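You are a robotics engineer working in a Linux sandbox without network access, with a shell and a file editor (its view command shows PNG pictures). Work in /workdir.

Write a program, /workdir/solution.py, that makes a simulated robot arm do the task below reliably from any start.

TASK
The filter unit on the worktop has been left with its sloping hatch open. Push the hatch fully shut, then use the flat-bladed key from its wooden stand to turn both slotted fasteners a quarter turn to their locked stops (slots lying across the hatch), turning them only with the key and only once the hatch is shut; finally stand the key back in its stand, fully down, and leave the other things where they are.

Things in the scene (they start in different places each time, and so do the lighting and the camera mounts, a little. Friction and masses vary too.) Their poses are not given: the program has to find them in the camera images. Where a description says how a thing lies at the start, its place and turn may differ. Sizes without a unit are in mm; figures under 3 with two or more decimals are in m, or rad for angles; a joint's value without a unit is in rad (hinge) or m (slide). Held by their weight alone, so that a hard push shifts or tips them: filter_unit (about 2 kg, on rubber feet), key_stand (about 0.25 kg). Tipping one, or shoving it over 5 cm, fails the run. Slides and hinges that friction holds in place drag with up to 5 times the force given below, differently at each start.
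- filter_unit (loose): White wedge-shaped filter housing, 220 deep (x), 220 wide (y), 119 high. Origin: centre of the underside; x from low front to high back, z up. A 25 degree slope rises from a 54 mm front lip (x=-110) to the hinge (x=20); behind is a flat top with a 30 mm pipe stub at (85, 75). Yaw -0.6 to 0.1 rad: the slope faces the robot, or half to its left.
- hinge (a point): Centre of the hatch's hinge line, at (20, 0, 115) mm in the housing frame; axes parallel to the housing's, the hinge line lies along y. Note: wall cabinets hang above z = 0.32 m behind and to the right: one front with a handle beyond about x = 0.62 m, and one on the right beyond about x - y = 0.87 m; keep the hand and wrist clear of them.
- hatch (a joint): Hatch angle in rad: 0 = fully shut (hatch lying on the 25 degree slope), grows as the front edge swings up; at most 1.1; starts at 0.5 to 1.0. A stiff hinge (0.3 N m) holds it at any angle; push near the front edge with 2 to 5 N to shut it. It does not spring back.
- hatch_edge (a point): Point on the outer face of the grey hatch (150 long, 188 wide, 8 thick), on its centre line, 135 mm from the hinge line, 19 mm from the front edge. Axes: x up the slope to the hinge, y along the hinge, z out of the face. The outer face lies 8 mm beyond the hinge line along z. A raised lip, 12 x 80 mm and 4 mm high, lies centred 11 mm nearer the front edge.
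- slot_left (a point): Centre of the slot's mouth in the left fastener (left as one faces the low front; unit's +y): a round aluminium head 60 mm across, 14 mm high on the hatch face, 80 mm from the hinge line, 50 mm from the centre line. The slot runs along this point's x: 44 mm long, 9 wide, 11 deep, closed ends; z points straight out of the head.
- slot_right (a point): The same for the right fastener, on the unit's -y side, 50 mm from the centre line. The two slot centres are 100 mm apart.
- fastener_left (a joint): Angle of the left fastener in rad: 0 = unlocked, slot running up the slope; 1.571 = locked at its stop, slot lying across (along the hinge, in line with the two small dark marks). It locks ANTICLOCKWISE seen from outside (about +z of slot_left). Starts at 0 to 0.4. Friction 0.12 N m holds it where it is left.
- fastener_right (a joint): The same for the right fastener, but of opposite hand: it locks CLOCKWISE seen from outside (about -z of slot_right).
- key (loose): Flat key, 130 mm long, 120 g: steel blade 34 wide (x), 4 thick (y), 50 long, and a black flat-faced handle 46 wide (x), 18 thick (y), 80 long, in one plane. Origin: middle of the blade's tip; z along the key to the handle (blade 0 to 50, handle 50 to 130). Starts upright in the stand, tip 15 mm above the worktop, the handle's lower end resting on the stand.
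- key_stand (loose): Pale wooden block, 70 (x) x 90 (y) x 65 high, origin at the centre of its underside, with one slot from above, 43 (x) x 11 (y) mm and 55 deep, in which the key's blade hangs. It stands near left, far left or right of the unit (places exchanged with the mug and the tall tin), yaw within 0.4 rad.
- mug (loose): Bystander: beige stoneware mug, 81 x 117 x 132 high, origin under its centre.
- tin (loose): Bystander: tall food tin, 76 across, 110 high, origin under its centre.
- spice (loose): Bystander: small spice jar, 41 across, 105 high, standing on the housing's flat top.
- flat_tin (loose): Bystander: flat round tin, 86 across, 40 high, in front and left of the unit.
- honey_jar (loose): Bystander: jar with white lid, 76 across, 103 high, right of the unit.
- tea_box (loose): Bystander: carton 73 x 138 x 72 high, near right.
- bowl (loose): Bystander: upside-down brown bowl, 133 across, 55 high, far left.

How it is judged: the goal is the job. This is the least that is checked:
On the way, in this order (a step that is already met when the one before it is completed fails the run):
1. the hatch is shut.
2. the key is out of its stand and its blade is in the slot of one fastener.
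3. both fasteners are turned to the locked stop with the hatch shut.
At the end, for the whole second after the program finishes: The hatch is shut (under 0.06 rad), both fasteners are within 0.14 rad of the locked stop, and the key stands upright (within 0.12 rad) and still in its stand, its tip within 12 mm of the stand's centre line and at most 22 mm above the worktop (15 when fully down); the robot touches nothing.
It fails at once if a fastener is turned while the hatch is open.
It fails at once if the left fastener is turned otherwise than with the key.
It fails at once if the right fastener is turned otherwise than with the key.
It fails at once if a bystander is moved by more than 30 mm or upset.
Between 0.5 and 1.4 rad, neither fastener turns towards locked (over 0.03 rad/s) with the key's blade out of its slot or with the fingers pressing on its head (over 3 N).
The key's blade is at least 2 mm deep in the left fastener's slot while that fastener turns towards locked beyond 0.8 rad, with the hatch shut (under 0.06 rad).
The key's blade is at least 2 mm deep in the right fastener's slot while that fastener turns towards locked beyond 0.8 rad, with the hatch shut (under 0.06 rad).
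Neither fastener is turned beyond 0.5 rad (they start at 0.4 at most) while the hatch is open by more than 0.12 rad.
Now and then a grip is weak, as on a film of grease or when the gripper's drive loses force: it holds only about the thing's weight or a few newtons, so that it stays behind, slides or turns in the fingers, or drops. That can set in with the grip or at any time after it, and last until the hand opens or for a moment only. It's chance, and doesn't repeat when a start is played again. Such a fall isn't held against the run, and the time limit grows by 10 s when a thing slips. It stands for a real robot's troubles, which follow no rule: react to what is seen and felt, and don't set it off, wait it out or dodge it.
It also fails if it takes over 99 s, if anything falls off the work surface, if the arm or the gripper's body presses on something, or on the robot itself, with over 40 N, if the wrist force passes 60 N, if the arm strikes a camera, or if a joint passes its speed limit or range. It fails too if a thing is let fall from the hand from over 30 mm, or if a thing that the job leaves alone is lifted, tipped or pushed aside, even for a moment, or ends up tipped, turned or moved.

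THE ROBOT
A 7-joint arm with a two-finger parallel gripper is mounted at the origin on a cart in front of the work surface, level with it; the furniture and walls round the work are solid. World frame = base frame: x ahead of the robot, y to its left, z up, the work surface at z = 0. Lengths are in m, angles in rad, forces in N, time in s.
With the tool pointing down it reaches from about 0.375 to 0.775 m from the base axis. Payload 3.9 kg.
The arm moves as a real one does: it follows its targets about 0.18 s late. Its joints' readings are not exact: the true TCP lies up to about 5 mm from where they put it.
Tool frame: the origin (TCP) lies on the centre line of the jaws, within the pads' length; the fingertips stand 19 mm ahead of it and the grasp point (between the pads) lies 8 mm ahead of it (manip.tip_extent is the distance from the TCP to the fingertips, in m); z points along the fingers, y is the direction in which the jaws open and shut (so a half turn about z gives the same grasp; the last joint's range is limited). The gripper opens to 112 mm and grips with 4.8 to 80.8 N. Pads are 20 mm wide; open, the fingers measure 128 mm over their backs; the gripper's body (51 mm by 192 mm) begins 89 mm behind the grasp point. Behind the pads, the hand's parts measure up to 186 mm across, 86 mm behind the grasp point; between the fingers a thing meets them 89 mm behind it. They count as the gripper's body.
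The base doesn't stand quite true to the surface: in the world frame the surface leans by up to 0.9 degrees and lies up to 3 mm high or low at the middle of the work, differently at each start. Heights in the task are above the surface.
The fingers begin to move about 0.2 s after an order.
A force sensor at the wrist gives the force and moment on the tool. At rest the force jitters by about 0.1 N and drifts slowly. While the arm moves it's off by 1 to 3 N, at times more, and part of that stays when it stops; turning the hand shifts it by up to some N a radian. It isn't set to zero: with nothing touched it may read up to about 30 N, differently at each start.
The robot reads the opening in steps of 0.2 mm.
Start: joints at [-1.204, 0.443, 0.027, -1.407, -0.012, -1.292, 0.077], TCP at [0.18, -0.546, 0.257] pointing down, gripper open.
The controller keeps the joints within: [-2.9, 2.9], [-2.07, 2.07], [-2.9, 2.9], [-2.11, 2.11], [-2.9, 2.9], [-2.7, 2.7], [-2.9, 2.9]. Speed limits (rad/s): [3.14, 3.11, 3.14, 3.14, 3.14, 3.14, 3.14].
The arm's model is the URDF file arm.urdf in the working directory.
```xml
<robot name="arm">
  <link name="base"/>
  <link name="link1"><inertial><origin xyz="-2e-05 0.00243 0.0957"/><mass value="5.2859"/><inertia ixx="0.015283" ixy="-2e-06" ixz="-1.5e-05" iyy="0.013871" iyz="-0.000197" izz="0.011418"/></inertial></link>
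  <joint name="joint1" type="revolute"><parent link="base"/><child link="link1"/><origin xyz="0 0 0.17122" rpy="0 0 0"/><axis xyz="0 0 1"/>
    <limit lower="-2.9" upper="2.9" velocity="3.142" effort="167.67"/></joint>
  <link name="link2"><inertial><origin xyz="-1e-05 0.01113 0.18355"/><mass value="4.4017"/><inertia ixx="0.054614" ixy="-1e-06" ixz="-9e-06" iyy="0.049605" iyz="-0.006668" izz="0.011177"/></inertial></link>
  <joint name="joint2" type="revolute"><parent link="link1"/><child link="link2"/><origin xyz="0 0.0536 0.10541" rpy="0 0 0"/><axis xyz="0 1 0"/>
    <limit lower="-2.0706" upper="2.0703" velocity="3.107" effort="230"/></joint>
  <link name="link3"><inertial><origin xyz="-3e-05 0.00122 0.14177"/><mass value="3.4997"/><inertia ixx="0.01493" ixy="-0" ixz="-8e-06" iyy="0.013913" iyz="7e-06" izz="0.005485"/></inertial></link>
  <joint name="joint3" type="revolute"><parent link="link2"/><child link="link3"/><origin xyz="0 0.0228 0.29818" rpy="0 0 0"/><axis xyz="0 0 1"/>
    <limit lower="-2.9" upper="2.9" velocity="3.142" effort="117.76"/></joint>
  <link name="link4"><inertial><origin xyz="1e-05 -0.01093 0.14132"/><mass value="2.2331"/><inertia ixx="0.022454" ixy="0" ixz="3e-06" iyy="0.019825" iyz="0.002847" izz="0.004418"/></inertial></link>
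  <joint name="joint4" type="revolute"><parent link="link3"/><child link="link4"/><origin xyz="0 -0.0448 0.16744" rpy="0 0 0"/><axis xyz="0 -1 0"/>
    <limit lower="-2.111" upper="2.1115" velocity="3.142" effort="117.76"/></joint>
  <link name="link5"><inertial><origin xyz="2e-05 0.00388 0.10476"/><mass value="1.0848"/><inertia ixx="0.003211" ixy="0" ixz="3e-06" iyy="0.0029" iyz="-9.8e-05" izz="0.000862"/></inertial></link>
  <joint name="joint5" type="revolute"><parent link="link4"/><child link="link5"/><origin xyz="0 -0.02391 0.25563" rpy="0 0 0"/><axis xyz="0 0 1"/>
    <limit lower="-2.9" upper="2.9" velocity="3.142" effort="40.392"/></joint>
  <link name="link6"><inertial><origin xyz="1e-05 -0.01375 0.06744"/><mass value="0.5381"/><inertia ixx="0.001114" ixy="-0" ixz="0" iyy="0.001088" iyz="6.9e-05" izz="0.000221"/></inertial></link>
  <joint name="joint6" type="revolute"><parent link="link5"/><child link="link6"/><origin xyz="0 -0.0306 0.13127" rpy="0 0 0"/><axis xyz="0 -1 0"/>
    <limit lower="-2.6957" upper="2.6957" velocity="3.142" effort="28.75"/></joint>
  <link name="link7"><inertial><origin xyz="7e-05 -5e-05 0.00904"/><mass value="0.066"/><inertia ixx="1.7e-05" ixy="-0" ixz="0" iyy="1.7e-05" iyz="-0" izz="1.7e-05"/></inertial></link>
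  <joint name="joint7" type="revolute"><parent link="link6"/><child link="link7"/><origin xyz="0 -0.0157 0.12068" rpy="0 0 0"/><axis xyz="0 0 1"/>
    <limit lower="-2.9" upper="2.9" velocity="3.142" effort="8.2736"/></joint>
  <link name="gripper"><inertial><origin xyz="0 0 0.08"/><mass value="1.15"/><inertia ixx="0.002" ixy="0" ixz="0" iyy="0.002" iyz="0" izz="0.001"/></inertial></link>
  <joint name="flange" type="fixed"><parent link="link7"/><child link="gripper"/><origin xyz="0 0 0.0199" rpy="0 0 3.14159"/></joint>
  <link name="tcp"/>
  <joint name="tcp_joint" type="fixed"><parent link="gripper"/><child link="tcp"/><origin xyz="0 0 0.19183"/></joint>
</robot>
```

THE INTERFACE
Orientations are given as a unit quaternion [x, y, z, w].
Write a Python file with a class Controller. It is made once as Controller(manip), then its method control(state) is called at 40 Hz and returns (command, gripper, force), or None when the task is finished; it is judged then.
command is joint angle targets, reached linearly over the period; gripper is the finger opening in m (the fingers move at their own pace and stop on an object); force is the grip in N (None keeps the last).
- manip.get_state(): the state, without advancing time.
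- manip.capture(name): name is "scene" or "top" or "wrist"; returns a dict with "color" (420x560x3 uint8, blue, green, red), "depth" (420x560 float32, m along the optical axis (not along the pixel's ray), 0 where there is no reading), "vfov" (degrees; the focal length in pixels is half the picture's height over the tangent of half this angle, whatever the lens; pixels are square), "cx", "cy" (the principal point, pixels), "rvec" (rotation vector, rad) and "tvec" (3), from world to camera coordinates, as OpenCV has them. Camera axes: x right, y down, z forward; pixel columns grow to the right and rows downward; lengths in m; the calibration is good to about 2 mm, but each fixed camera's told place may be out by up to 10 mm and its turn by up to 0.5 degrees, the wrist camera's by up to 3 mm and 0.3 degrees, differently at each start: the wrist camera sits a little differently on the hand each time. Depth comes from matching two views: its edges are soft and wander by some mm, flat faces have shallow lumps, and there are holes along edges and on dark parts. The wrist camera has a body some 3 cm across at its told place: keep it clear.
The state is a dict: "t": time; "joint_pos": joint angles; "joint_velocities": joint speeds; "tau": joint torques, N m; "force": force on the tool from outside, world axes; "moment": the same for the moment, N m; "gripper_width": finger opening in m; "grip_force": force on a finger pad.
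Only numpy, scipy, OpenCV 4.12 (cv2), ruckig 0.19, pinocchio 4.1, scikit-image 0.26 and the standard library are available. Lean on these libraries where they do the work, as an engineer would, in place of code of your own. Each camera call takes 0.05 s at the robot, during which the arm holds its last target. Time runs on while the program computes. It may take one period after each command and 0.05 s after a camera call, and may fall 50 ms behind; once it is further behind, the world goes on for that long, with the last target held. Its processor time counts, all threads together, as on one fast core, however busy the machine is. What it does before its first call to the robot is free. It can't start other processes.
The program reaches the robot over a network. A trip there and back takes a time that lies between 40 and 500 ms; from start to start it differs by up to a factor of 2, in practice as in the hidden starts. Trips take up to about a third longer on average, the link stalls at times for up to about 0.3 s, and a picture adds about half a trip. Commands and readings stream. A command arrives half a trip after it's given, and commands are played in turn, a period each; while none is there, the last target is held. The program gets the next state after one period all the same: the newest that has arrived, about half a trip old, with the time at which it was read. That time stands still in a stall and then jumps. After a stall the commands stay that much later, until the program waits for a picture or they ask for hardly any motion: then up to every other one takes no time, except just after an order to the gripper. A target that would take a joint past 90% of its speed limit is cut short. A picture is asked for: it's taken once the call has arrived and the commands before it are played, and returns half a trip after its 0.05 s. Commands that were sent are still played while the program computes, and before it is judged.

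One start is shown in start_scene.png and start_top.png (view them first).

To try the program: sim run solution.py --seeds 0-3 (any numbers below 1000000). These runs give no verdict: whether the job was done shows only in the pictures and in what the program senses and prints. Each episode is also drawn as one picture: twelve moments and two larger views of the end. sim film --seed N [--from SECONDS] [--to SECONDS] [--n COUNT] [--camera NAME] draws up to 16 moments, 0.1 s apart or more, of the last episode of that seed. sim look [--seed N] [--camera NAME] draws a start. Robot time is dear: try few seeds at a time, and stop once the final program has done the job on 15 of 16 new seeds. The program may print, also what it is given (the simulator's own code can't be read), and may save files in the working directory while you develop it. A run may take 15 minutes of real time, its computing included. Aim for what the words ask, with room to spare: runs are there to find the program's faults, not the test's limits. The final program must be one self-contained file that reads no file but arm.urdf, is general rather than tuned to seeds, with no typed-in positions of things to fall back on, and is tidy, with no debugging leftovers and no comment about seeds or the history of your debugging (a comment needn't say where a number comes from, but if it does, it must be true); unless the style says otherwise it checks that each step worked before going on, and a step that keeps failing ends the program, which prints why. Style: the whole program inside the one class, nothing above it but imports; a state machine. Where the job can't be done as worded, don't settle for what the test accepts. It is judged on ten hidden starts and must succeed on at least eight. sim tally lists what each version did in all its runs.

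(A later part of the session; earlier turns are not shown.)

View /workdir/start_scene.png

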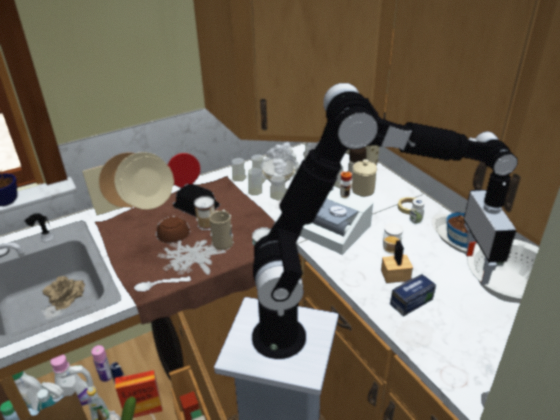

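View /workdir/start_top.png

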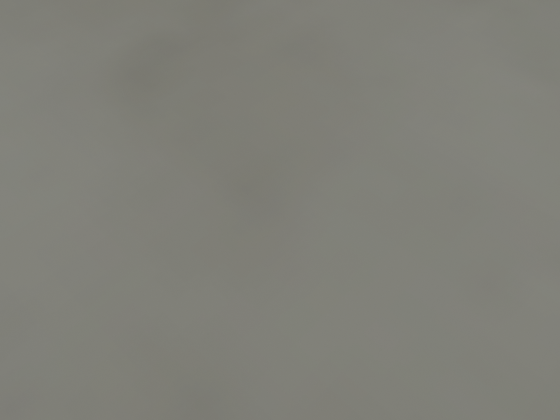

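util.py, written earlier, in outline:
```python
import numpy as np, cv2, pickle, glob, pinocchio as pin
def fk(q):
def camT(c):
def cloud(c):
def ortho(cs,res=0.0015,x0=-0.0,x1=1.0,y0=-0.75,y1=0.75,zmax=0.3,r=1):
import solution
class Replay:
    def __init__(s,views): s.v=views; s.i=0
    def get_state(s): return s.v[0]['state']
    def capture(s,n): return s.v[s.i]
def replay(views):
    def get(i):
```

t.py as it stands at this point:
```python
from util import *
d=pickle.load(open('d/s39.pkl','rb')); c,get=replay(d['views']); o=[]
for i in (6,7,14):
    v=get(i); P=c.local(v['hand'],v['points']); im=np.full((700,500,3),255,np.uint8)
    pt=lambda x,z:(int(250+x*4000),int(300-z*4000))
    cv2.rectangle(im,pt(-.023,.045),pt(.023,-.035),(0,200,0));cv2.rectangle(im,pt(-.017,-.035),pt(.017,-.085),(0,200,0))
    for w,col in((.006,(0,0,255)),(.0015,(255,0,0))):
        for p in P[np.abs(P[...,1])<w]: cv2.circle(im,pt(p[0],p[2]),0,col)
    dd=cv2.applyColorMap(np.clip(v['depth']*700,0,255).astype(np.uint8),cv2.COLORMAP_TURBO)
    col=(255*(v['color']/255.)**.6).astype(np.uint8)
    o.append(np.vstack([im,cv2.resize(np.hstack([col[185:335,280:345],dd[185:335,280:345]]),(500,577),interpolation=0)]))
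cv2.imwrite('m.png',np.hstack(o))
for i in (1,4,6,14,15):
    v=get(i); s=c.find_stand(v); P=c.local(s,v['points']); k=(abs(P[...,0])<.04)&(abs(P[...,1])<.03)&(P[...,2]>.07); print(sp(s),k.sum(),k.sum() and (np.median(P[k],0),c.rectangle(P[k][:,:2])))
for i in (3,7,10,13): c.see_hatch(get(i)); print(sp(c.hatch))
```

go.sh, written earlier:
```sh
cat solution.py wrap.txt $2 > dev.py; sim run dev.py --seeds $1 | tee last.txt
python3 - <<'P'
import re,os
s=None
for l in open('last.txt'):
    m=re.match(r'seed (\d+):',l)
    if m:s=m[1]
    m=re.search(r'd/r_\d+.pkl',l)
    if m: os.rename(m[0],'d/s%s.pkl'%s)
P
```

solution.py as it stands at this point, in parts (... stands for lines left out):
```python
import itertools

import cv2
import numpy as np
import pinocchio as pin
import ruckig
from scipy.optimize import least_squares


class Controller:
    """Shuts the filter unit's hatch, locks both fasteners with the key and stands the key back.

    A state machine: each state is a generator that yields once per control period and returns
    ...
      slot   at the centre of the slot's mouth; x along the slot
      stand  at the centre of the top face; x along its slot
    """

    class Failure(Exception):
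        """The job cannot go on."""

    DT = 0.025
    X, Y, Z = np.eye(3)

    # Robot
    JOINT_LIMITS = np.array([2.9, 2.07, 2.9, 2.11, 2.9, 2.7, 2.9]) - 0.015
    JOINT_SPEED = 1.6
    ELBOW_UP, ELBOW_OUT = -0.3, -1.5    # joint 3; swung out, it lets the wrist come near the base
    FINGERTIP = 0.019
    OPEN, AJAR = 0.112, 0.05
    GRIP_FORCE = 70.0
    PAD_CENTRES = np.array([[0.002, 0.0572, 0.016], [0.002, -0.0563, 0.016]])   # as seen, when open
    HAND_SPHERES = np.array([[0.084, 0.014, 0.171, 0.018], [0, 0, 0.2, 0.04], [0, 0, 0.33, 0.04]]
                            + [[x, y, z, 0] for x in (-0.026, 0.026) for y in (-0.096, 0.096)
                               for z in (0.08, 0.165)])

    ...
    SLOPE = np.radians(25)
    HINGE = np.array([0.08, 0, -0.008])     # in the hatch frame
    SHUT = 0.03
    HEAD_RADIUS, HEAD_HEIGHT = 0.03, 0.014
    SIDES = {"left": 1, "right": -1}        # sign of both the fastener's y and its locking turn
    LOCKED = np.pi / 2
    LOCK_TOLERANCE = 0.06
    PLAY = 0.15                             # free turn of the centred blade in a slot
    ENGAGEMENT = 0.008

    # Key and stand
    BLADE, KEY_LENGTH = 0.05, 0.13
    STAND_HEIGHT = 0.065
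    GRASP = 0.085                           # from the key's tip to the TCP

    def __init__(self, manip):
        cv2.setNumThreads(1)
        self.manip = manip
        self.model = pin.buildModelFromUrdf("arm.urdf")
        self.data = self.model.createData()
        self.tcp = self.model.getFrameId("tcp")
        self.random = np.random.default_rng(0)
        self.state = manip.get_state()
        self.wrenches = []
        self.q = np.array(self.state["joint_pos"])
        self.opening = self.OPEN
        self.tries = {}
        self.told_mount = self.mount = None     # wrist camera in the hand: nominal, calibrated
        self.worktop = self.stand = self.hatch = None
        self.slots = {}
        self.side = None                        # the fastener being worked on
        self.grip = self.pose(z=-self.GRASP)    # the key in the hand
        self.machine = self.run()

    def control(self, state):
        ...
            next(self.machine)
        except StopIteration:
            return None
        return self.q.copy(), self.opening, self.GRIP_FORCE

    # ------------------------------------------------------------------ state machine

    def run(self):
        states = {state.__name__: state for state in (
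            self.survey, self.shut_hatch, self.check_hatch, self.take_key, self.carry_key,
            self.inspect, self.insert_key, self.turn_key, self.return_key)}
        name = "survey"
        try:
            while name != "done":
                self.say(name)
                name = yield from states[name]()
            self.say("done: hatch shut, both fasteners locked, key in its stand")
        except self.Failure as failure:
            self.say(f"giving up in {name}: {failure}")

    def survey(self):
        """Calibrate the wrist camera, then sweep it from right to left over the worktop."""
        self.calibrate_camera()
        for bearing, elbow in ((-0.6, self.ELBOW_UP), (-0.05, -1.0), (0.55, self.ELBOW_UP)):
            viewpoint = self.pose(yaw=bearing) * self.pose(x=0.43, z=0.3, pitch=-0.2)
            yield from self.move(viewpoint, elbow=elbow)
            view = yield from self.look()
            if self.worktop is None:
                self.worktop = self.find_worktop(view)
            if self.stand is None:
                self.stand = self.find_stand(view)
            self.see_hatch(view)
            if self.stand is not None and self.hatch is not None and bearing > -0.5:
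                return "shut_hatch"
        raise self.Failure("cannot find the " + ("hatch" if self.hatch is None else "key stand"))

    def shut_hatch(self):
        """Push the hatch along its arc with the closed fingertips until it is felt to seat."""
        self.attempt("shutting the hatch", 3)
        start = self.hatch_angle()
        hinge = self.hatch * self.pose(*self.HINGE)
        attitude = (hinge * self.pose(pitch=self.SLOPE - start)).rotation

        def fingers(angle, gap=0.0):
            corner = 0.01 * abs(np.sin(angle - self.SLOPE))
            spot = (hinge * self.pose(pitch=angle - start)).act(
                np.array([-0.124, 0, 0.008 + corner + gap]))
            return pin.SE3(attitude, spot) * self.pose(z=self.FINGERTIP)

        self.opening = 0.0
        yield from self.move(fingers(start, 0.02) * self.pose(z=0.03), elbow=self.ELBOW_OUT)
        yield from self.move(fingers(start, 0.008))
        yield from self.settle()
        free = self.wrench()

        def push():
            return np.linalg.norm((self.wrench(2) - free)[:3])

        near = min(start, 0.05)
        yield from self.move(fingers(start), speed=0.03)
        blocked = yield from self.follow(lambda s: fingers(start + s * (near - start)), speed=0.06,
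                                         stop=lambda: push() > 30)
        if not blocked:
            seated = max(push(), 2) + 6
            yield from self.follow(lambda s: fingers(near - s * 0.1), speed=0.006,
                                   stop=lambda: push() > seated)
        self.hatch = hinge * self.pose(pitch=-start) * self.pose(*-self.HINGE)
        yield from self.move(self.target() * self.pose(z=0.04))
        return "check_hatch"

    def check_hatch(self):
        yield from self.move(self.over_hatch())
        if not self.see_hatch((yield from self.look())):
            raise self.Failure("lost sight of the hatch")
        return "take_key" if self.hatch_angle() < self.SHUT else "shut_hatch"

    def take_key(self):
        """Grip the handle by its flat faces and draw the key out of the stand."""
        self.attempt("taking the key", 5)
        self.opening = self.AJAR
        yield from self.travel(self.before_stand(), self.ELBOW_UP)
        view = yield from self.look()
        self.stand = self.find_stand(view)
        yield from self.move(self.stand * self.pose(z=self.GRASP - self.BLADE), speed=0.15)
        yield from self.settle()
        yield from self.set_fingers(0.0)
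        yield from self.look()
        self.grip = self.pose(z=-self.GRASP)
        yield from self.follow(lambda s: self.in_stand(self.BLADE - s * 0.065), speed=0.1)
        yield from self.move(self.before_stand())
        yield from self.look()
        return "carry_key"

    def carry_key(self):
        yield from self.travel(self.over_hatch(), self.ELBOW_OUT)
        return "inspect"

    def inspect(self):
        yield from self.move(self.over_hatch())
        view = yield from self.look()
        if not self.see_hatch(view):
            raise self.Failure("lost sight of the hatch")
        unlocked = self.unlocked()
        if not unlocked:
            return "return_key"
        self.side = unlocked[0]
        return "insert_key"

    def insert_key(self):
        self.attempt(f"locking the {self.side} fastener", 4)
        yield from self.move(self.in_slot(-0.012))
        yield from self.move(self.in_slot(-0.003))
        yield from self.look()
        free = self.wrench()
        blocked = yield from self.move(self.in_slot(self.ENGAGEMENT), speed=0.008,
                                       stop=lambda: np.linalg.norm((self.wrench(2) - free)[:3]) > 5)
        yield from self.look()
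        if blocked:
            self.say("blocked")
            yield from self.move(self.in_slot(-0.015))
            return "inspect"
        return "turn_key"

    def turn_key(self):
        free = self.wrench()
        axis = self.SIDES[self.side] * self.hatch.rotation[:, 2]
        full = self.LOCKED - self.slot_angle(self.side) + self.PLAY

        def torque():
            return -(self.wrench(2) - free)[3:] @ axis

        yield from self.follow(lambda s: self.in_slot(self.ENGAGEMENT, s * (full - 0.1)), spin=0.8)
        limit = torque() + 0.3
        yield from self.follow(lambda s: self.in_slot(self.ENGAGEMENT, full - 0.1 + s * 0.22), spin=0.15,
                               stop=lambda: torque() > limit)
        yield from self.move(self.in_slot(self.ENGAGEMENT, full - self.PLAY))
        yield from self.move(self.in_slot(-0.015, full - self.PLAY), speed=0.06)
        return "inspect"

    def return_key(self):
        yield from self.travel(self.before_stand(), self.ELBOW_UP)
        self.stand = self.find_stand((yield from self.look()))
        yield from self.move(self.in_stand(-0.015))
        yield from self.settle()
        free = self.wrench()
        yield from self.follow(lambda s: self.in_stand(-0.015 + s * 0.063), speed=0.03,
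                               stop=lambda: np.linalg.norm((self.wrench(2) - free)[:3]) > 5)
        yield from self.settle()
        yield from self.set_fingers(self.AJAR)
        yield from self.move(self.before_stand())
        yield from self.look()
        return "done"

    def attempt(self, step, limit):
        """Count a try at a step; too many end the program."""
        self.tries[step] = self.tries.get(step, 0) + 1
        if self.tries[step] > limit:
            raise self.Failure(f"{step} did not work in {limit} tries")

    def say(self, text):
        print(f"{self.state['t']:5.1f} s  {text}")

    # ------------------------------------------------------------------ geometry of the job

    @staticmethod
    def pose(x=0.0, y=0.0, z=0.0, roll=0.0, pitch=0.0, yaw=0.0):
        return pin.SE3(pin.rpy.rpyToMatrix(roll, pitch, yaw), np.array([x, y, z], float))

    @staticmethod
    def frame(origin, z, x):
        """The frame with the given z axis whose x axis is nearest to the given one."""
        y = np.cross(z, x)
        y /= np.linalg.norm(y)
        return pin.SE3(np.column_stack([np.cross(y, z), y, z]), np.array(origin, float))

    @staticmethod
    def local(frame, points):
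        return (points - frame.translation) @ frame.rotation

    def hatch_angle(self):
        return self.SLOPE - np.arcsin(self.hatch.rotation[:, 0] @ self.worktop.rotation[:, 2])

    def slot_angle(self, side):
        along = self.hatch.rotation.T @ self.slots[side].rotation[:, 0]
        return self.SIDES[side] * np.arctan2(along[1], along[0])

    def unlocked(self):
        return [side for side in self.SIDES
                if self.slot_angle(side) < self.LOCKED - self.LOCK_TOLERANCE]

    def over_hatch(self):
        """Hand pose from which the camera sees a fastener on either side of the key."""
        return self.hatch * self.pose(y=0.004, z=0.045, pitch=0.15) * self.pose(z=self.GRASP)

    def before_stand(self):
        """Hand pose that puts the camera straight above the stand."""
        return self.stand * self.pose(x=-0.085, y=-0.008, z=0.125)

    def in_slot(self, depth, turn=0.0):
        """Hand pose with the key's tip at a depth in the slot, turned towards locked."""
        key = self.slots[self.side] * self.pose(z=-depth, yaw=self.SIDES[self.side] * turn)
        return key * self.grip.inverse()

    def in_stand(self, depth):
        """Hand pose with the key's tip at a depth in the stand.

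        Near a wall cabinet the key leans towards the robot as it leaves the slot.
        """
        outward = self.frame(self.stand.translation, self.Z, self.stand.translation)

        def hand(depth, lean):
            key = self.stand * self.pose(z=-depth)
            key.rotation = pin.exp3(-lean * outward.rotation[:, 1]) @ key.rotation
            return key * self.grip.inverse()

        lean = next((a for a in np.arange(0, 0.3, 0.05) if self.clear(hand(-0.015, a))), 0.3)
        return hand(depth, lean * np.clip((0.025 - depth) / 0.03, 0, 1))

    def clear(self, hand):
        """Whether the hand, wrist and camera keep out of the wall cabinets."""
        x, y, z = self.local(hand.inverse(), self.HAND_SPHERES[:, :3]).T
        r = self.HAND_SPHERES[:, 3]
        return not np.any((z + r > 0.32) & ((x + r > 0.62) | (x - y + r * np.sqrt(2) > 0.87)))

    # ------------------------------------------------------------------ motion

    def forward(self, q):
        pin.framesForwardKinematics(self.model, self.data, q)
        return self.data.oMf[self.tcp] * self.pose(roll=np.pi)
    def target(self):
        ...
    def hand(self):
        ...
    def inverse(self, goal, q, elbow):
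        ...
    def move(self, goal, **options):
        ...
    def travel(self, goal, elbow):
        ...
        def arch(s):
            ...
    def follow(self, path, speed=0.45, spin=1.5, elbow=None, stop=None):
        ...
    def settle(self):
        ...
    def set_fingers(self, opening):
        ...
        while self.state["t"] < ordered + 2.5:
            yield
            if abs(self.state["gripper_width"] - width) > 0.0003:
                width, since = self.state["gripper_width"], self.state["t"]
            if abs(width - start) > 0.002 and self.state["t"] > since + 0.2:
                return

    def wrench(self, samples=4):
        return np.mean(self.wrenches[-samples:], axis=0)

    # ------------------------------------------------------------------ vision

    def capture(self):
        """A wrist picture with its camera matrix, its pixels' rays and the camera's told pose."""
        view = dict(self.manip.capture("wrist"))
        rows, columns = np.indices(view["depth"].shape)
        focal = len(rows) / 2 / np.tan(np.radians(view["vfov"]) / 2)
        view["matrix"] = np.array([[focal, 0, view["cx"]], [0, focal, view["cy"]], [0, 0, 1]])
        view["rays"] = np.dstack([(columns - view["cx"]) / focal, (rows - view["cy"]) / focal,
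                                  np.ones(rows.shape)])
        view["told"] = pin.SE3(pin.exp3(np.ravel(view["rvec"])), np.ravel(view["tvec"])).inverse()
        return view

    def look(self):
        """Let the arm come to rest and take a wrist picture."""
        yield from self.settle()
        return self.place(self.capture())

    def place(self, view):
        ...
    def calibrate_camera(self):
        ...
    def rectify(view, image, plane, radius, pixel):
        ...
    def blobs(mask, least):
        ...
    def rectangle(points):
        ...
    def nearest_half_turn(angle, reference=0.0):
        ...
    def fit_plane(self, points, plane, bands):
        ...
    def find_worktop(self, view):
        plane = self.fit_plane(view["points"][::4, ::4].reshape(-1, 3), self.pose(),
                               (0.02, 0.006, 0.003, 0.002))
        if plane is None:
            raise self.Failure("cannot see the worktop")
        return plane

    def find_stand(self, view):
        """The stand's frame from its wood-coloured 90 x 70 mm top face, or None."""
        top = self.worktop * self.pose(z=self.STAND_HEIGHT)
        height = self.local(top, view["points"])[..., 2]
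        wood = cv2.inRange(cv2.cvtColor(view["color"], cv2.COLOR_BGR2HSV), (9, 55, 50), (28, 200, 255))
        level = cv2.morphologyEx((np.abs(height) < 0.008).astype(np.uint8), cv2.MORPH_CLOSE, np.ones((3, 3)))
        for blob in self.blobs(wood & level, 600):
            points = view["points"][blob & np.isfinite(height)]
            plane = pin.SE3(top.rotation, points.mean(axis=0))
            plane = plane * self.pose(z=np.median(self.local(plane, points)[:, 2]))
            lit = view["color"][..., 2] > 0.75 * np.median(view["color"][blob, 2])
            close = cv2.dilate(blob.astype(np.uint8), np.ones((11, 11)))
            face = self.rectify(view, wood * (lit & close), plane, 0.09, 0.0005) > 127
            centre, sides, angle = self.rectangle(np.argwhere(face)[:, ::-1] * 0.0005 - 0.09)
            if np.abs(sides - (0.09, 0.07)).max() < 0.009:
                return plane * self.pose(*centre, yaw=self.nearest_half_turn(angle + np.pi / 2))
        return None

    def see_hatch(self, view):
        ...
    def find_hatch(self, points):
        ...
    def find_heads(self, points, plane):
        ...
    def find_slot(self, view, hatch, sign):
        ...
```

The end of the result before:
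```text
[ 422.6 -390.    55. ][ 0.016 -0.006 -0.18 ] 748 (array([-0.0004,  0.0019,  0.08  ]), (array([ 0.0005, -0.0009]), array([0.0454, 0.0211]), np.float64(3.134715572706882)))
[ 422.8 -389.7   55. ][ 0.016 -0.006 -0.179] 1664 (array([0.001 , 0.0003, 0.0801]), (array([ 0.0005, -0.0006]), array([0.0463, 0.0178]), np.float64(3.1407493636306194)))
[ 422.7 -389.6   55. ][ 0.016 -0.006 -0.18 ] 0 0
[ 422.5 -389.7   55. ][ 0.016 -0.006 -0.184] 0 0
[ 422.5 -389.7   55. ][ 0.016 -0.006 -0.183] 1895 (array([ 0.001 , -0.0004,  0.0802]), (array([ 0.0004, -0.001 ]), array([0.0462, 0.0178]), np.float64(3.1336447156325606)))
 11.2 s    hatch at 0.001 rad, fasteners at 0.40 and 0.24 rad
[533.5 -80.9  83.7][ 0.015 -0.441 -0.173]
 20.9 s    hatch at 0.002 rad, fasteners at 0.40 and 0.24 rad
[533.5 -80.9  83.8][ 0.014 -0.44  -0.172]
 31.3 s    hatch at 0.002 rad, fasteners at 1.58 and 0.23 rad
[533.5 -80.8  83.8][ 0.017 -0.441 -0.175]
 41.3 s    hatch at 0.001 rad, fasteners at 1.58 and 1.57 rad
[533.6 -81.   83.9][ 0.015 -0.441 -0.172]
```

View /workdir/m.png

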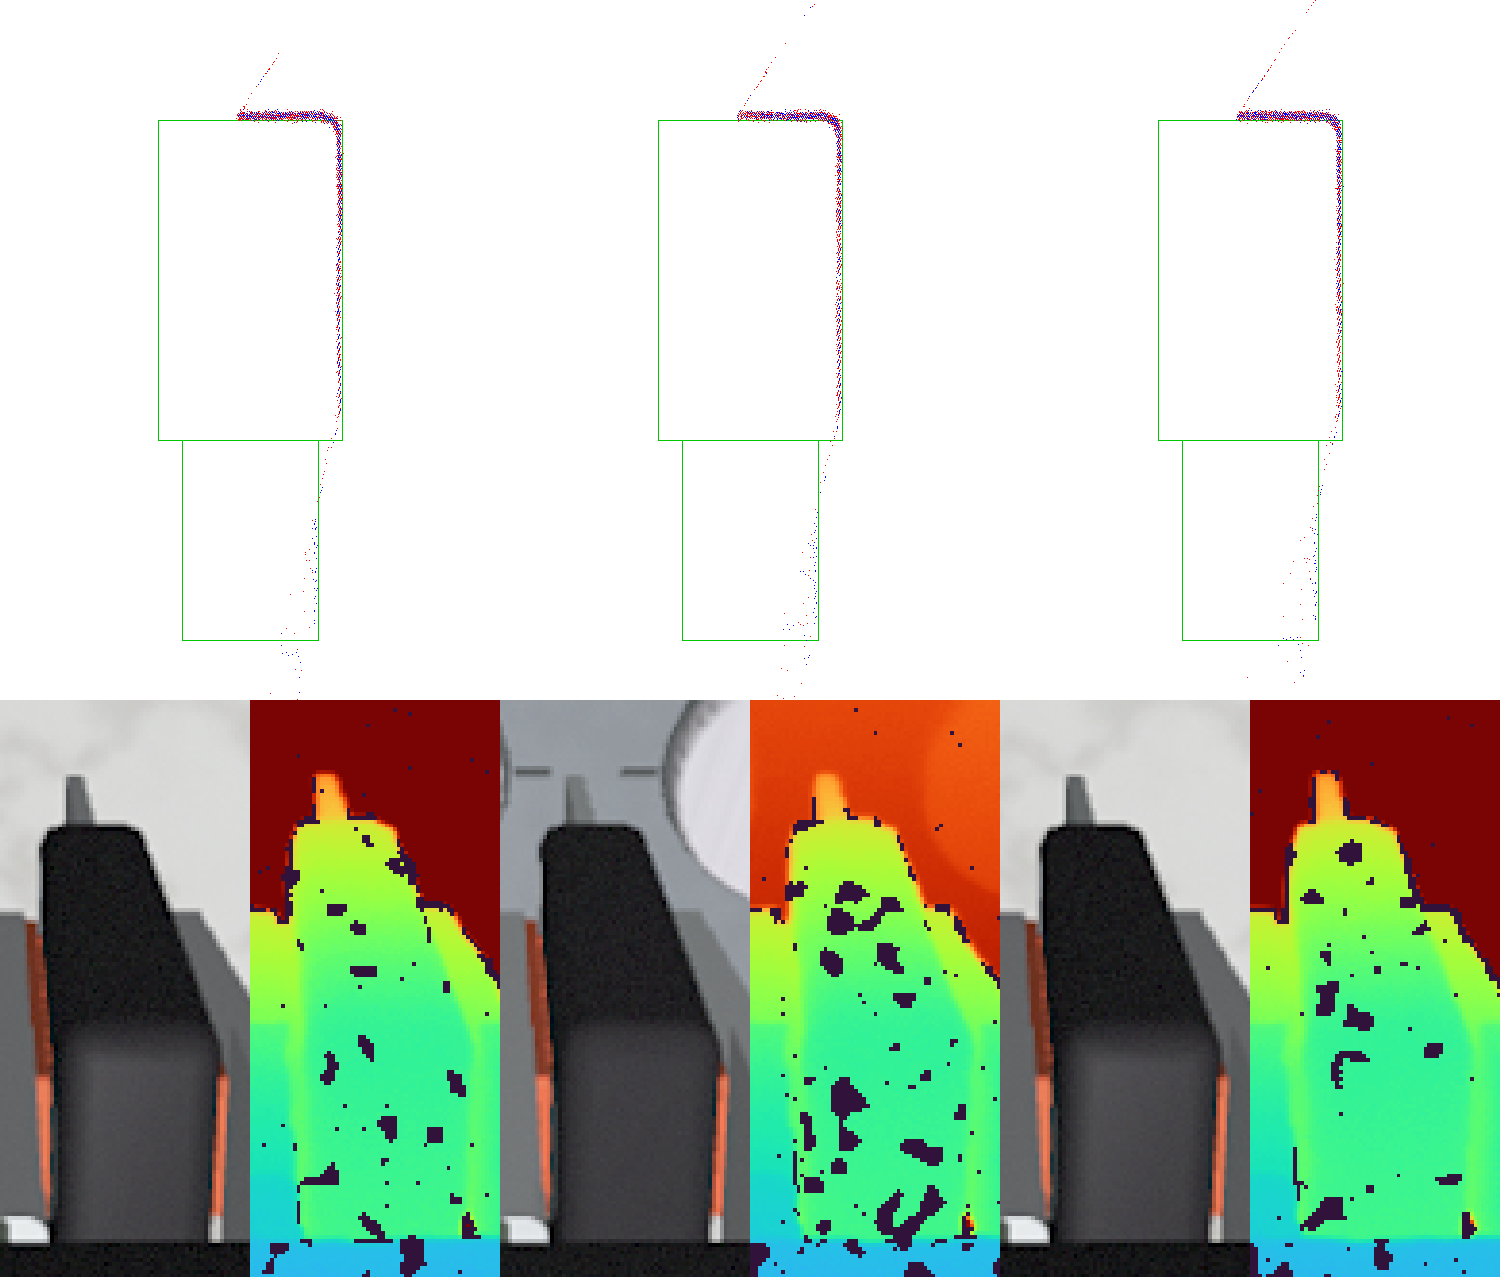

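```bash
cd /workdir; cat > ed.py <<'E'
import re
S=open('solution.py').read()
def method(name,new):
    global S
    m=re.search(r'^    def %s\(.*?(?=^    (def |@|# ---)|\Z)'%name,S,re.S|re.M); assert m,name
    S=S[:m.start()]+(new.strip('\n')+'\n\n' if new else '')+S[m.end():]
def rep(a,b):
    global S
    assert S.count(a)==1,(a,S.count(a)); S=S.replace(a,b)
def save(): open('solution.py','w').write(S.rstrip()+'\n')
E
cat > e1.py <<'E'
from ed import *
rep('''    DT = 0.025''','''    class KeyLost(Exception):
        """The fingers have closed on nothing."""

    DT = 0.025''')
rep('''        self.grip = self.pose(z=-self.GRASP)    # the key in the hand
''','''        self.lean = self.flip = 0.0             # how the key is held to that fastener
        self.grip = self.pose(z=-self.GRASP)    # the key in the hand, as last seen
        self.holding = False
''')
method('run','''
    def run(self):
        states = {state.__name__: state for state in (
            self.survey, self.shut_hatch, self.check_hatch, self.check_key, self.take_key,
            self.carry_key, self.inspect, self.insert_key, self.turn_key, self.return_key,
            self.stand_key, self.find_key)}
        name = "survey"
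        while name != "done":
            self.say(name)
            try:
                name = yield from states[name]()
            except self.KeyLost:
                self.say("  the key has slipped out of the fingers")
                self.holding = False
                self.grip = self.pose(z=-self.GRASP)
                name = "find_key"
            except self.Failure as failure:
                self.say(f"giving up in {name}: {failure}")
                return
        self.say("done: hatch shut, both fasteners locked, key in its stand")
''')
rep('''        free = self.wrench()

        def push():
            return np.linalg.norm((self.wrench(2) - free)[:3])

        near = min(start, 0.05)
        yield from self.move(fingers(start), speed=0.03)
        blocked = yield from self.follow(lambda s: fingers(start + s * (near - start)), speed=0.06,
                                         stop=lambda: push() > 30)
        if not blocked:
            seated = max(push(), 2) + 6
            yield from self.follow(lambda s: fingers(near - s * 0.1), speed=0.006,
                                   stop=lambda: push() > seated)
''','''        push = self.force_gauge()
        blocked = yield from self.sweep(fingers, start + 0.06, 0.03, speed=0.06,
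                                        stop=lambda: push() > 30)
        if not blocked:
            seated = max(push(), 2) + 5
            yield from self.sweep(fingers, 0.03, -0.04, speed=0.006, stop=lambda: push() > seated)
''')
rep('''        yield from self.move(fingers(start, 0.02) * self.pose(z=0.03), elbow=self.ELBOW_OUT)
        yield from self.move(fingers(start, 0.008))
''','''        yield from self.move(fingers(start + 0.06) * self.pose(z=0.04), elbow=self.ELBOW_OUT)
        yield from self.move(fingers(start + 0.06))
''')
rep("def fingers(angle, gap=0.0):","def fingers(angle):")
rep('''.act(
                np.array([-0.124, 0, 0.008 + corner + gap]))''','''.act(np.array([-0.124, 0, 0.008 + corner]))''')
method('check_hatch','''
    def check_hatch(self):
        yield from self.move(self.over_hatch())
        yield from self.observe(self.see_hatch, "hatch")
        return "check_key" if self.hatch_angle() < self.SHUT else "shut_hatch"

    def check_key(self):
        """With the hand empty, see that the key is upright and fully down in its stand."""
        self.opening = self.AJAR
        yield from self.travel(self.before_stand(), self.ELBOW_UP)
        view = yield from self.observe(self.see_stand, "key stand")
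        if not self.key_stands(view):
            return "find_key"
        return "take_key" if self.unlocked() else "done"
''')
method('take_key','''
    def take_key(self):
        """Grip the handle by its flat faces and draw the key out, checking that it comes along."""
        self.attempt("taking the key", 6)
        yield from self.move(self.in_stand(self.BLADE), speed=0.2)
        yield from self.settle()
        yield from self.set_fingers(0.0)
        self.holding = True
        self.see_grip((yield from self.look()))
        for start, end in ((self.BLADE, 0.028), (0.028, -0.015)):
            yield from self.sweep(self.in_stand, start, end, speed=0.1)
            if self.see_grip((yield from self.look())):
                return "stand_key"
        return "carry_key"
''')
method('carry_key','''
    def carry_key(self):
        knocked = yield from self.travel(self.over_hatch(), self.ELBOW_OUT, stop=self.guard(12))
        if knocked:
            yield from self.back_off()
            return "return_key"
        return "inspect"
''')
method('inspect','''
    def inspect(self):
        """Look at both fasteners and at the key in the fingers, and decide what to do next."""
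        yield from self.move(self.over_hatch())
        view = yield from self.observe(self.see_hatch, "hatch")
        if self.hatch_angle() > 2 * self.SHUT:
            raise self.Failure("the hatch has come open again")
        if self.see_grip(view) or not self.unlocked():
            return "return_key"
        self.side = self.unlocked()[0]
        return "insert_key"
''')
method('insert_key','''
    def insert_key(self):
        self.attempt(f"locking the {self.side} fastener", 4)
        yield from self.follow(self.plan_approach())
        if self.see_grip((yield from self.look())):
            yield from self.move(self.target() * self.pose(z=0.03))
            return "return_key"
        touch = self.guard(5)
        blocked = ((yield from self.move(self.in_slot(-0.003), speed=0.04, stop=touch))
                   or (yield from self.move(self.in_slot(self.ENGAGEMENT), speed=0.012, stop=touch)))
        slipped = self.see_grip((yield from self.look()))
        if not blocked and not slipped:
            return "turn_key"
        self.say("  the blade is not seated in the slot")
        yield from self.move(self.target() * self.pose(z=0.03), speed=0.06)
        return "return_key" if slipped else "inspect"
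''')
method('turn_key','''
    def turn_key(self):
        """Turn until the stop is felt, turn back through the play and withdraw the blade."""
        free, width = self.wrench(), self.state["gripper_width"]
        start = self.target()
        axis = self.SIDES[self.side] * (start * self.grip).rotation[:, 2]
        near = max(self.full_turn() - 0.07, 0.05)

        def torque():
            return (free - self.wrench(2))[3:] @ axis

        def pried():
            return self.state["gripper_width"] > width + 0.0015

        def engaged(turn):
            return self.in_slot(self.ENGAGEMENT, turn)

        jammed = yield from self.sweep(engaged, 0, near, spin=0.9,
                                       stop=lambda: pried() or torque() > 1.2)
        if not jammed:
            at_stop = torque() + 0.2
            yield from self.sweep(engaged, near, self.full_turn() + self.OVERTURN, spin=0.15,
                                  stop=lambda: pried() or torque() > at_stop)
        gave_way = pried()
        turned = pin.log3(self.target().rotation @ start.rotation.T) @ axis
        twist = max(self.state["gripper_width"] - width, 0) / self.PAD_WIDTH
        yield from self.move(engaged(max(turned - self.PLAY - twist, 0)))
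        yield from self.move(self.target() * self.pose(z=0.025), speed=0.06)
        if gave_way and jammed:
            self.say("  the key has twisted the fingers apart")
            self.see_grip((yield from self.look()))
            return "return_key"
        return "inspect"
''')
method('return_key','''
    def return_key(self):
        """Bring the key's tip over the stand's slot."""
        self.attempt("bringing the key to its stand", 6)
        knocked = yield from self.travel(self.before_stand(), self.ELBOW_UP, stop=self.guard(12))
        if knocked:
            yield from self.back_off()
            return "return_key"
        self.see_grip((yield from self.observe(self.see_stand, "key stand")))
        yield from self.move(self.in_stand(-0.015))
        self.see_grip((yield from self.look()))
        return "stand_key"

    def stand_key(self):
        """Lower the key until its handle rests on the stand, and let go."""
        touch = self.guard(5)
        for depth, speed in ((-0.004, 0.05), (0.004, 0.015), (self.BLADE - 0.004, 0.06),
                             (self.BLADE + 0.001, 0.01)):
            if depth > self.depth_in_stand():
                if (yield from self.sweep(self.in_stand, self.depth_in_stand(), depth,
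                                          speed=speed, stop=touch)):
                    break
        self.see_grip((yield from self.look()))
        if self.depth_in_stand() < self.BLADE - 0.012:
            self.say("  the key does not go down in its stand")
            yield from self.move(self.target() * self.pose(z=max(self.depth_in_stand(), 0) + 0.01))
            return "return_key"
        yield from self.release()
        return "check_key"

    def find_key(self):
        yield from self.move(self.pose(z=0.03) * self.target())
        for bearing, elbow in ((-0.6, self.ELBOW_UP), (-0.05, -1.0)):
            viewpoint = self.pose(yaw=bearing) * self.pose(x=0.43, z=0.3, pitch=-0.2)
            yield from self.move(viewpoint, elbow=elbow)
            view = yield from self.look()
        raise self.Failure("lost")

    def release(self):
        self.holding = False
        yield from self.set_fingers(self.AJAR)
        self.grip = self.pose(z=-self.GRASP)

    def back_off(self):
        self.say("  the key has touched something on the way")
        yield from self.move(self.pose(z=0.02) * self.target())
        self.see_grip((yield from self.look()))

    def observe(self, see, what):
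        """Return a picture in which see(picture) succeeds, shifting the viewpoint if need be."""
        home = self.target()
        for shift in ((0, 0, 0), (-0.01, 0.01, 0.015), (-0.02, -0.01, 0.03)):
            yield from self.move(self.pose(*shift) * home)
            view = yield from self.look()
            if see(view):
                return view
        raise self.Failure(f"lost sight of the {what}")
''')
rep('''            if self.stand is None:
                self.stand = self.find_stand(view)
''','''            if self.stand is None:
                self.see_stand(view)
''')
rep('''    ENGAGEMENT = 0.008
''','''    OVERTURN = 0.12                         # how far past its expected place the stop is sought
    ENGAGEMENT = 0.008
''')
rep("    FINGERTIP = 0.019\n","    FINGERTIP, PAD_WIDTH = 0.019, 0.02\n")
method('over_hatch','''
    def full_turn(self):
        return self.LOCKED - self.slot_angle(self.side) + self.PLAY

    def overhang(self):
        return max(self.GRASP, -self.grip.translation[2])

    def depth_in_stand(self):
        return -self.stand.actInv(self.target() * self.grip).translation[2]

    def over_hatch(self):
        """Hand pose from which the camera sees a fastener on either side of the key."""
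        return self.hatch * self.pose(y=0.004, z=0.055, pitch=0.2) * self.pose(z=self.overhang())
''')
rep("self.pose(x=-0.085, y=-0.008, z=0.125)","self.pose(x=-0.085, y=-0.008, z=0.05 + self.overhang())")
method('in_slot','''
    def in_slot(self, depth, turn=0.0):
        """Hand pose with the key's tip at a depth in the slot, turned towards locked."""
        yaw = self.SIDES[self.side] * (self.slot_angle(self.side) + turn - self.flip)
        key = self.hatch * self.pose(pitch=self.lean) * self.pose(yaw=yaw)
        key.translation = self.slots[self.side].act((0.01 * self.lean - depth) * self.Z)
        return key * self.grip.inverse()

    def plan_approach(self):
        """A path to just over the slot from which the whole turn is within the joints' ranges.

        If need be the hand is turned half round (flip), or the key tilted a little (lean).
        """
        for self.lean, self.flip in itertools.product((0, 0.06, 0.12, 0.18), (0, np.pi)):
            straight = self.line(self.target(), self.in_slot(-0.015, self.flip))

            def approach(s):
                spin = self.pose(yaw=-self.SIDES[self.side] * self.flip * s)
                return straight(s) * self.grip * spin * self.grip.inverse()

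            turn = self.full_turn() + self.OVERTURN
            if self.reachable([approach, lambda s: self.in_slot(self.ENGAGEMENT, s * turn),
                               lambda s: self.in_slot(-0.02 * s, turn)]):
                return approach
        raise self.Failure(f"the {self.side} fastener is out of the arm's reach")
''')
method('move','''
    def solve(self, path, q, elbow=None):
        """Joint angles at the knots of a path, starting from q; None if it cannot be followed."""
        joints = [q]
        for s in self.KNOTS[1:]:
            swing = q[2] if elbow is None else q[2] + s * (elbow - q[2])
            joints.append(self.inverse(path(s), joints[-1], swing))
            if joints[-1] is None:
                return None
        return joints

    def reachable(self, paths, elbow=None):
        """Whether the arm can follow these paths one after the other."""
        joints = [self.q]
        for path in paths:
            joints = self.solve(path, joints[-1], elbow)
            if joints is None:
                return False
        return True

    @staticmethod
    def line(start, goal):
        turn = pin.log3(start.rotation.T @ goal.rotation)
        shift = goal.translation - start.translation
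        return lambda s: pin.SE3(start.rotation @ pin.exp3(s * turn), start.translation + s * shift)

    def move(self, goal, **options):
        """Straight move of the hand; see follow."""
        return (yield from self.follow(self.line(self.target(), goal), **options))

    def sweep(self, pose_at, start, end, **options):
        """Move through pose_at(start..end), blending in from the present target; see follow."""
        blend = self.line(pose_at(start).actInv(self.target()), self.pose())
        return (yield from self.follow(lambda s: pose_at(start + s * (end - start)) * blend(s), **options))
''')
method('travel','''
    def travel(self, goal, elbow, stop=None):
        """Move in an arch over what stands on the worktop, or straight if the goal is near."""
        a, d = self.target().translation, goal.translation
        b, c = np.r_[a[:2], 0.2 + self.overhang()], np.r_[d[:2], 0.2 + self.overhang()]
        straight = self.line(self.target(), goal)

        def arch(s):
            r = 1 - s
            return pin.SE3(straight(s * s * (3 - 2 * s)).rotation,
                           r**3 * a + 3 * r * r * s * b + 3 * r * s * s * c + s**3 * d)

        near = np.linalg.norm((d - a)[:2]) < 0.11
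        return (yield from self.follow(straight if near else arch, elbow=elbow, stop=stop))
''')
method('follow','''
    def follow(self, path, speed=0.45, spin=1.6, elbow=None, stop=None):
        """Take the hand along path(0..1). If stop() comes true, halt and return True."""
        joints = self.solve(path, self.q, elbow)
        if joints is None:
            raise self.Failure(f"the arm cannot reach {np.round(path(1).translation, 3)}")
        spline = CubicSpline(self.KNOTS, joints)
        poses = [path(s) for s in self.KNOTS]
        steps = [a.actInv(b) for a, b in zip(poses, poses[1:])]
        rates = np.array([max(np.linalg.norm(step.translation) for step in steps),
                          max(np.linalg.norm(pin.log3(step.rotation)) for step in steps),
                          np.abs(np.diff(joints, axis=0)).max()]) / self.KNOTS[1] + 1e-4
        request, profile = ruckig.InputParameter(1), ruckig.Trajectory(1)
        request.current_position, request.target_position = [0.0], [1.0]
        request.max_velocity = [min(np.array([speed, spin, self.JOINT_SPEED]) / rates)]
        request.max_acceleration = [min(self.ACCELERATIONS / rates)]
        request.max_jerk = [8 * request.max_acceleration[0]]
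        ruckig.Ruckig(1).calculate(request, profile)
        for t in np.arange(self.DT, profile.duration + self.DT, self.DT):
            if stop is not None and stop():
                break
            self.q = spline(profile.at_time(min(t, profile.duration))[0][0])
            yield
        if stop is not None:
            yield from self.settle(stop)
        stopped = stop is not None and stop()
        if stopped:
            self.q = np.array(self.state["joint_pos"])
        self.feel_key()
        return stopped
''')
method('settle','''
    def settle(self, stop=lambda: False):
        """Wait until the arm has caught up with its target, or until stop() comes true."""
        for _ in range(40):
            if stop() or (np.abs(self.state["joint_pos"] - self.q).max() < 0.004
                          and np.abs(self.state["joint_velocities"]).max() < 0.015):
                return
            yield
''')
method('wrench','''
    def wrench(self, samples=4):
        return np.mean(self.wrenches[-samples:], axis=0)

    def force_gauge(self):
        """A function giving how much the force on the hand has changed from now."""
        free = self.wrench()
        return lambda: np.linalg.norm((self.wrench(2) - free)[:3])

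    def guard(self, newtons):
        force = self.force_gauge()
        return lambda: force() > newtons

    def feel_key(self):
        if self.holding and self.state["gripper_width"] < 0.01:
            raise self.KeyLost
''')
rep("    JOINT_SPEED = 1.6\n","    JOINT_SPEED = 1.6\n    ACCELERATIONS = np.array([1.0, 5.0, 4.0])   # of the TCP, of the hand's turning, of a joint\n    KNOTS = np.linspace(0, 1, 21)\n")
rep("from scipy.optimize","from scipy.interpolate import CubicSpline\nfrom scipy.optimize")
rep('''    def find_stand(self, view):
        """The stand's frame from its wood-coloured 90 x 70 mm top face, or None."""''','''    def see_stand(self, view):
        """Update the stand's frame from its wood-coloured 90 x 70 mm top; False if it is not seen."""''')
rep('''                return plane * self.pose(*centre, yaw=self.nearest_half_turn(angle + np.pi / 2))
        return None
''','''                self.stand = plane * self.pose(*centre, yaw=self.nearest_half_turn(angle + np.pi / 2))
                return True
        return False

    def key_stands(self, view):
        """Whether the handle's top is where it is when the key is upright and fully down."""
        x, y, z = np.abs(self.local(self.stand * self.pose(z=self.KEY_LENGTH - self.BLADE),
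                                    view["points"].reshape(-1, 3))).T
        return np.sum((x < 0.03) & (y < 0.018) & (z < 0.004)) > 500

    def see_grip(self, view):
        """Update the key's pose in the hand from the handle's outline; True if it has slipped."""
        self.feel_key()
        points = self.local(view["hand"], view["points"].reshape(-1, 3))
        x, y, z = points.T
        in_jaws = (np.abs(y) < 0.005) & (np.abs(x) < 0.06) & (z > -0.07) & (z < 0.078)
        points = points[in_jaws][::3, ::2]
        if len(points) < 50:
            raise self.Failure("cannot see the key between the fingers")
        corner = np.array([0.023, self.KEY_LENGTH])

        def unpitched(pitch):
            return points @ np.array([[np.cos(pitch), np.sin(pitch)], [-np.sin(pitch), np.cos(pitch)]])

        def outside(guess):
            return np.max(unpitched(guess[2]) - guess[:2], axis=1)

        guesses = [np.r_[np.percentile(unpitched(pitch), rank, axis=0), pitch]
                   for pitch in np.arange(-0.7, 0.71, 0.05) for rank in (88, 97)]
        first = min(guesses, key=lambda guess: np.minimum(np.abs(outside(guess)), 0.002).sum())
        fit = least_squares(lambda guess: 1000 * np.r_[outside(guess), (guess - first)[:2]], first,
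                            loss="cauchy", f_scale=0.5, x_scale=(0.001, 0.001, 0.02)).x
        grip = self.pose(pitch=fit[2]) * self.pose(x=fit[0] - corner[0], z=fit[1] - corner[1])
        shift = np.linalg.norm(grip.translation - self.grip.translation)
        self.grip = grip
        if shift > self.SLIP:
            self.say(f"  the key has shifted {1000 * shift:.0f} mm in the fingers")
        return shift > self.SLIP
''')
rep("to the TCP\n\n","to the TCP\n    SLIP = 0.003                            # a shift of the tip in the hand that calls for a new grip\n\n")
save()
E
python3 e1.py; cat > t.py <<'E'
from util import *
import time
d=pickle.load(open('d/s39.pkl','rb')); c,get=replay(d['views'])
for i in range(5,15):
    v=get(i); t=time.process_time(); print(c.see_grip(v),sp(c.grip),time.process_time()-t)
E
OMP_NUM_THREADS=1 python3 t.py; cat >> wrap.txt <<'E'
    def see_grip(s,v):
        r=super().see_grip(v)
        if r or abs(s.state['grip_force']-70)>3: print('      grip',(s.grip.translation*1e3).round(1),pin.rpy.matrixToRpy(s.grip.rotation).round(3),round(s.state['grip_force'],1),s.state['gripper_width'])
        return r
E
bash go.sh 28-30
```

```text
False [ -0.4   0.  -84. ][-0.    -0.004  0.   ] 0.015204845999999939
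False [ -0.9   0.  -84. ][0.    0.001 0.   ] 0.012177274999999987
False [ -0.7   0.  -84. ][-0. -0.  0.] 0.011410693999999943
False [ -0.7   0.  -84. ][0. 0. 0.] 0.011816094000000055
False [ -0.6   0.  -84. ][-0.    -0.002  0.   ] 0.01220924499999998
False [ -0.6   0.  -84.1][-0.    -0.002  0.   ] 0.011919015000000033
False [ -0.8   0.  -83.9][0.    0.001 0.   ] 0.01156761400000006
False [ -0.6   0.  -84. ][-0.    -0.002  0.   ] 0.012558605000000056
False [ -0.6   0.  -84. ][-0.    -0.001  0.   ] 0.012186303999999981
False [ -0.6   0.  -84. ][-0.    -0.001  0.   ] 0.011888084000000076
seed 28: ran (53.29 s)
  peaks (forces smoothed over 0.04 s; joint_speed as a share of its limit): {'wrist_N': 13.66, 'joint_speed': 0.49}
  printed:
      0.0 s  survey
      3.9 s    hatch at 0.522 rad, fasteners at 0.13 and 0.35 rad
      3.9 s  shut_hatch
      9.3 s  check_hatch
     10.4 s    hatch at -0.001 rad, fasteners at 0.12 and 0.34 rad
     10.4 s  check_key
     12.9 s  take_key
     17.4 s  carry_key
     19.8 s  inspect
     20.0 s    hatch at -0.001 rad, fasteners at 0.13 and 0.34 rad
     20.0 s  insert_key
     23.3 s  turn_key
     28.9 s  inspect
     30.9 s    hatch at -0.001 rad, fasteners at 1.58 and 0.34 rad
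     30.9 s  insert_key
     34.6 s  turn_key
     39.9 s  inspect
     42.0 s    hatch at -0.001 rad, fasteners at 1.58 and 1.58 rad
     42.0 s  return_key
     45.7 s  stand_key
     50.5 s  check_key
     51.8 s  done: hatch shut, both fasteners locked, key in its stand
    d/r_17116532.pkl
seed 29: ran (56.55 s)
  peaks (forces smoothed over 0.04 s; joint_speed as a share of its limit): {'wrist_N': 23.12, 'joint_speed': 0.5}
  printed:
      0.0 s  survey
      1.9 s    hatch at 0.766 rad, fasteners at 0.06 and 0.22 rad
      3.9 s    hatch at 0.764 rad, fasteners at 0.05 and 0.23 rad
      3.9 s  shut_hatch
     10.5 s  check_hatch
     11.7 s    hatch at -0.001 rad, fasteners at 0.05 and 0.22 rad
     11.7 s  check_key
     14.4 s  take_key
     19.1 s  carry_key
     21.8 s  inspect
     21.9 s    hatch at -0.001 rad, fasteners at 0.05 and 0.22 rad
     21.9 s  insert_key
     25.5 s  turn_key
     31.1 s  inspect
     33.2 s    hatch at -0.002 rad, fasteners at 1.58 and 0.22 rad
     33.2 s  insert_key
     37.0 s  turn_key
     42.8 s  inspect
     44.9 s    hatch at -0.002 rad, fasteners at 1.58 and 1.58 rad
     44.9 s  return_key
     48.9 s  stand_key
     53.8 s  check_key
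     55.0 s  done: hatch shut, both fasteners locked, key in its stand
    d/r_17123322.pkl
seed 30: ran (54.72 s)
  peaks (forces smoothed over 0.04 s; joint_speed as a share of its limit): {'wrist_N': 13.02, 'joint_speed': 0.48}
  printed:
      0.0 s  survey
      3.8 s    hatch at 0.848 rad, fasteners at 0.24 and 0.34 rad
      3.8 s  shut_hatch
     12.1 s  check_hatch
     13.2 s    hatch at 0.001 rad, fasteners at 0.23 and 0.33 rad
     13.2 s  check_key
     15.5 s  take_key
     20.0 s  carry_key
     22.4 s  inspect
     22.5 s    hatch at 0.000 rad, fasteners at 0.23 and 0.33 rad
     22.5 s  insert_key
     25.9 s  turn_key
     31.5 s  inspect
     33.6 s    hatch at 0.001 rad, fasteners at 1.58 and 0.33 rad
     33.6 s  insert_key
     37.1 s  turn_key
     41.9 s  inspect
     43.9 s    hatch at 0.001 rad, fasteners at 1.58 and 1.58 rad
     43.9 s  return_key
     47.4 s  stand_key
     52.0 s  check_key
     53.2 s  done: hatch shut, both fasteners locked, key in its stand
    d/r_17118432.pkl
seed 28 drawn, picture: /workdir/pics/film_8_28.png
seed 29 drawn, picture: /workdir/pics/film_8_29.png
seed 30 drawn, picture: /workdir/pics/film_8_30.png
3 run
```

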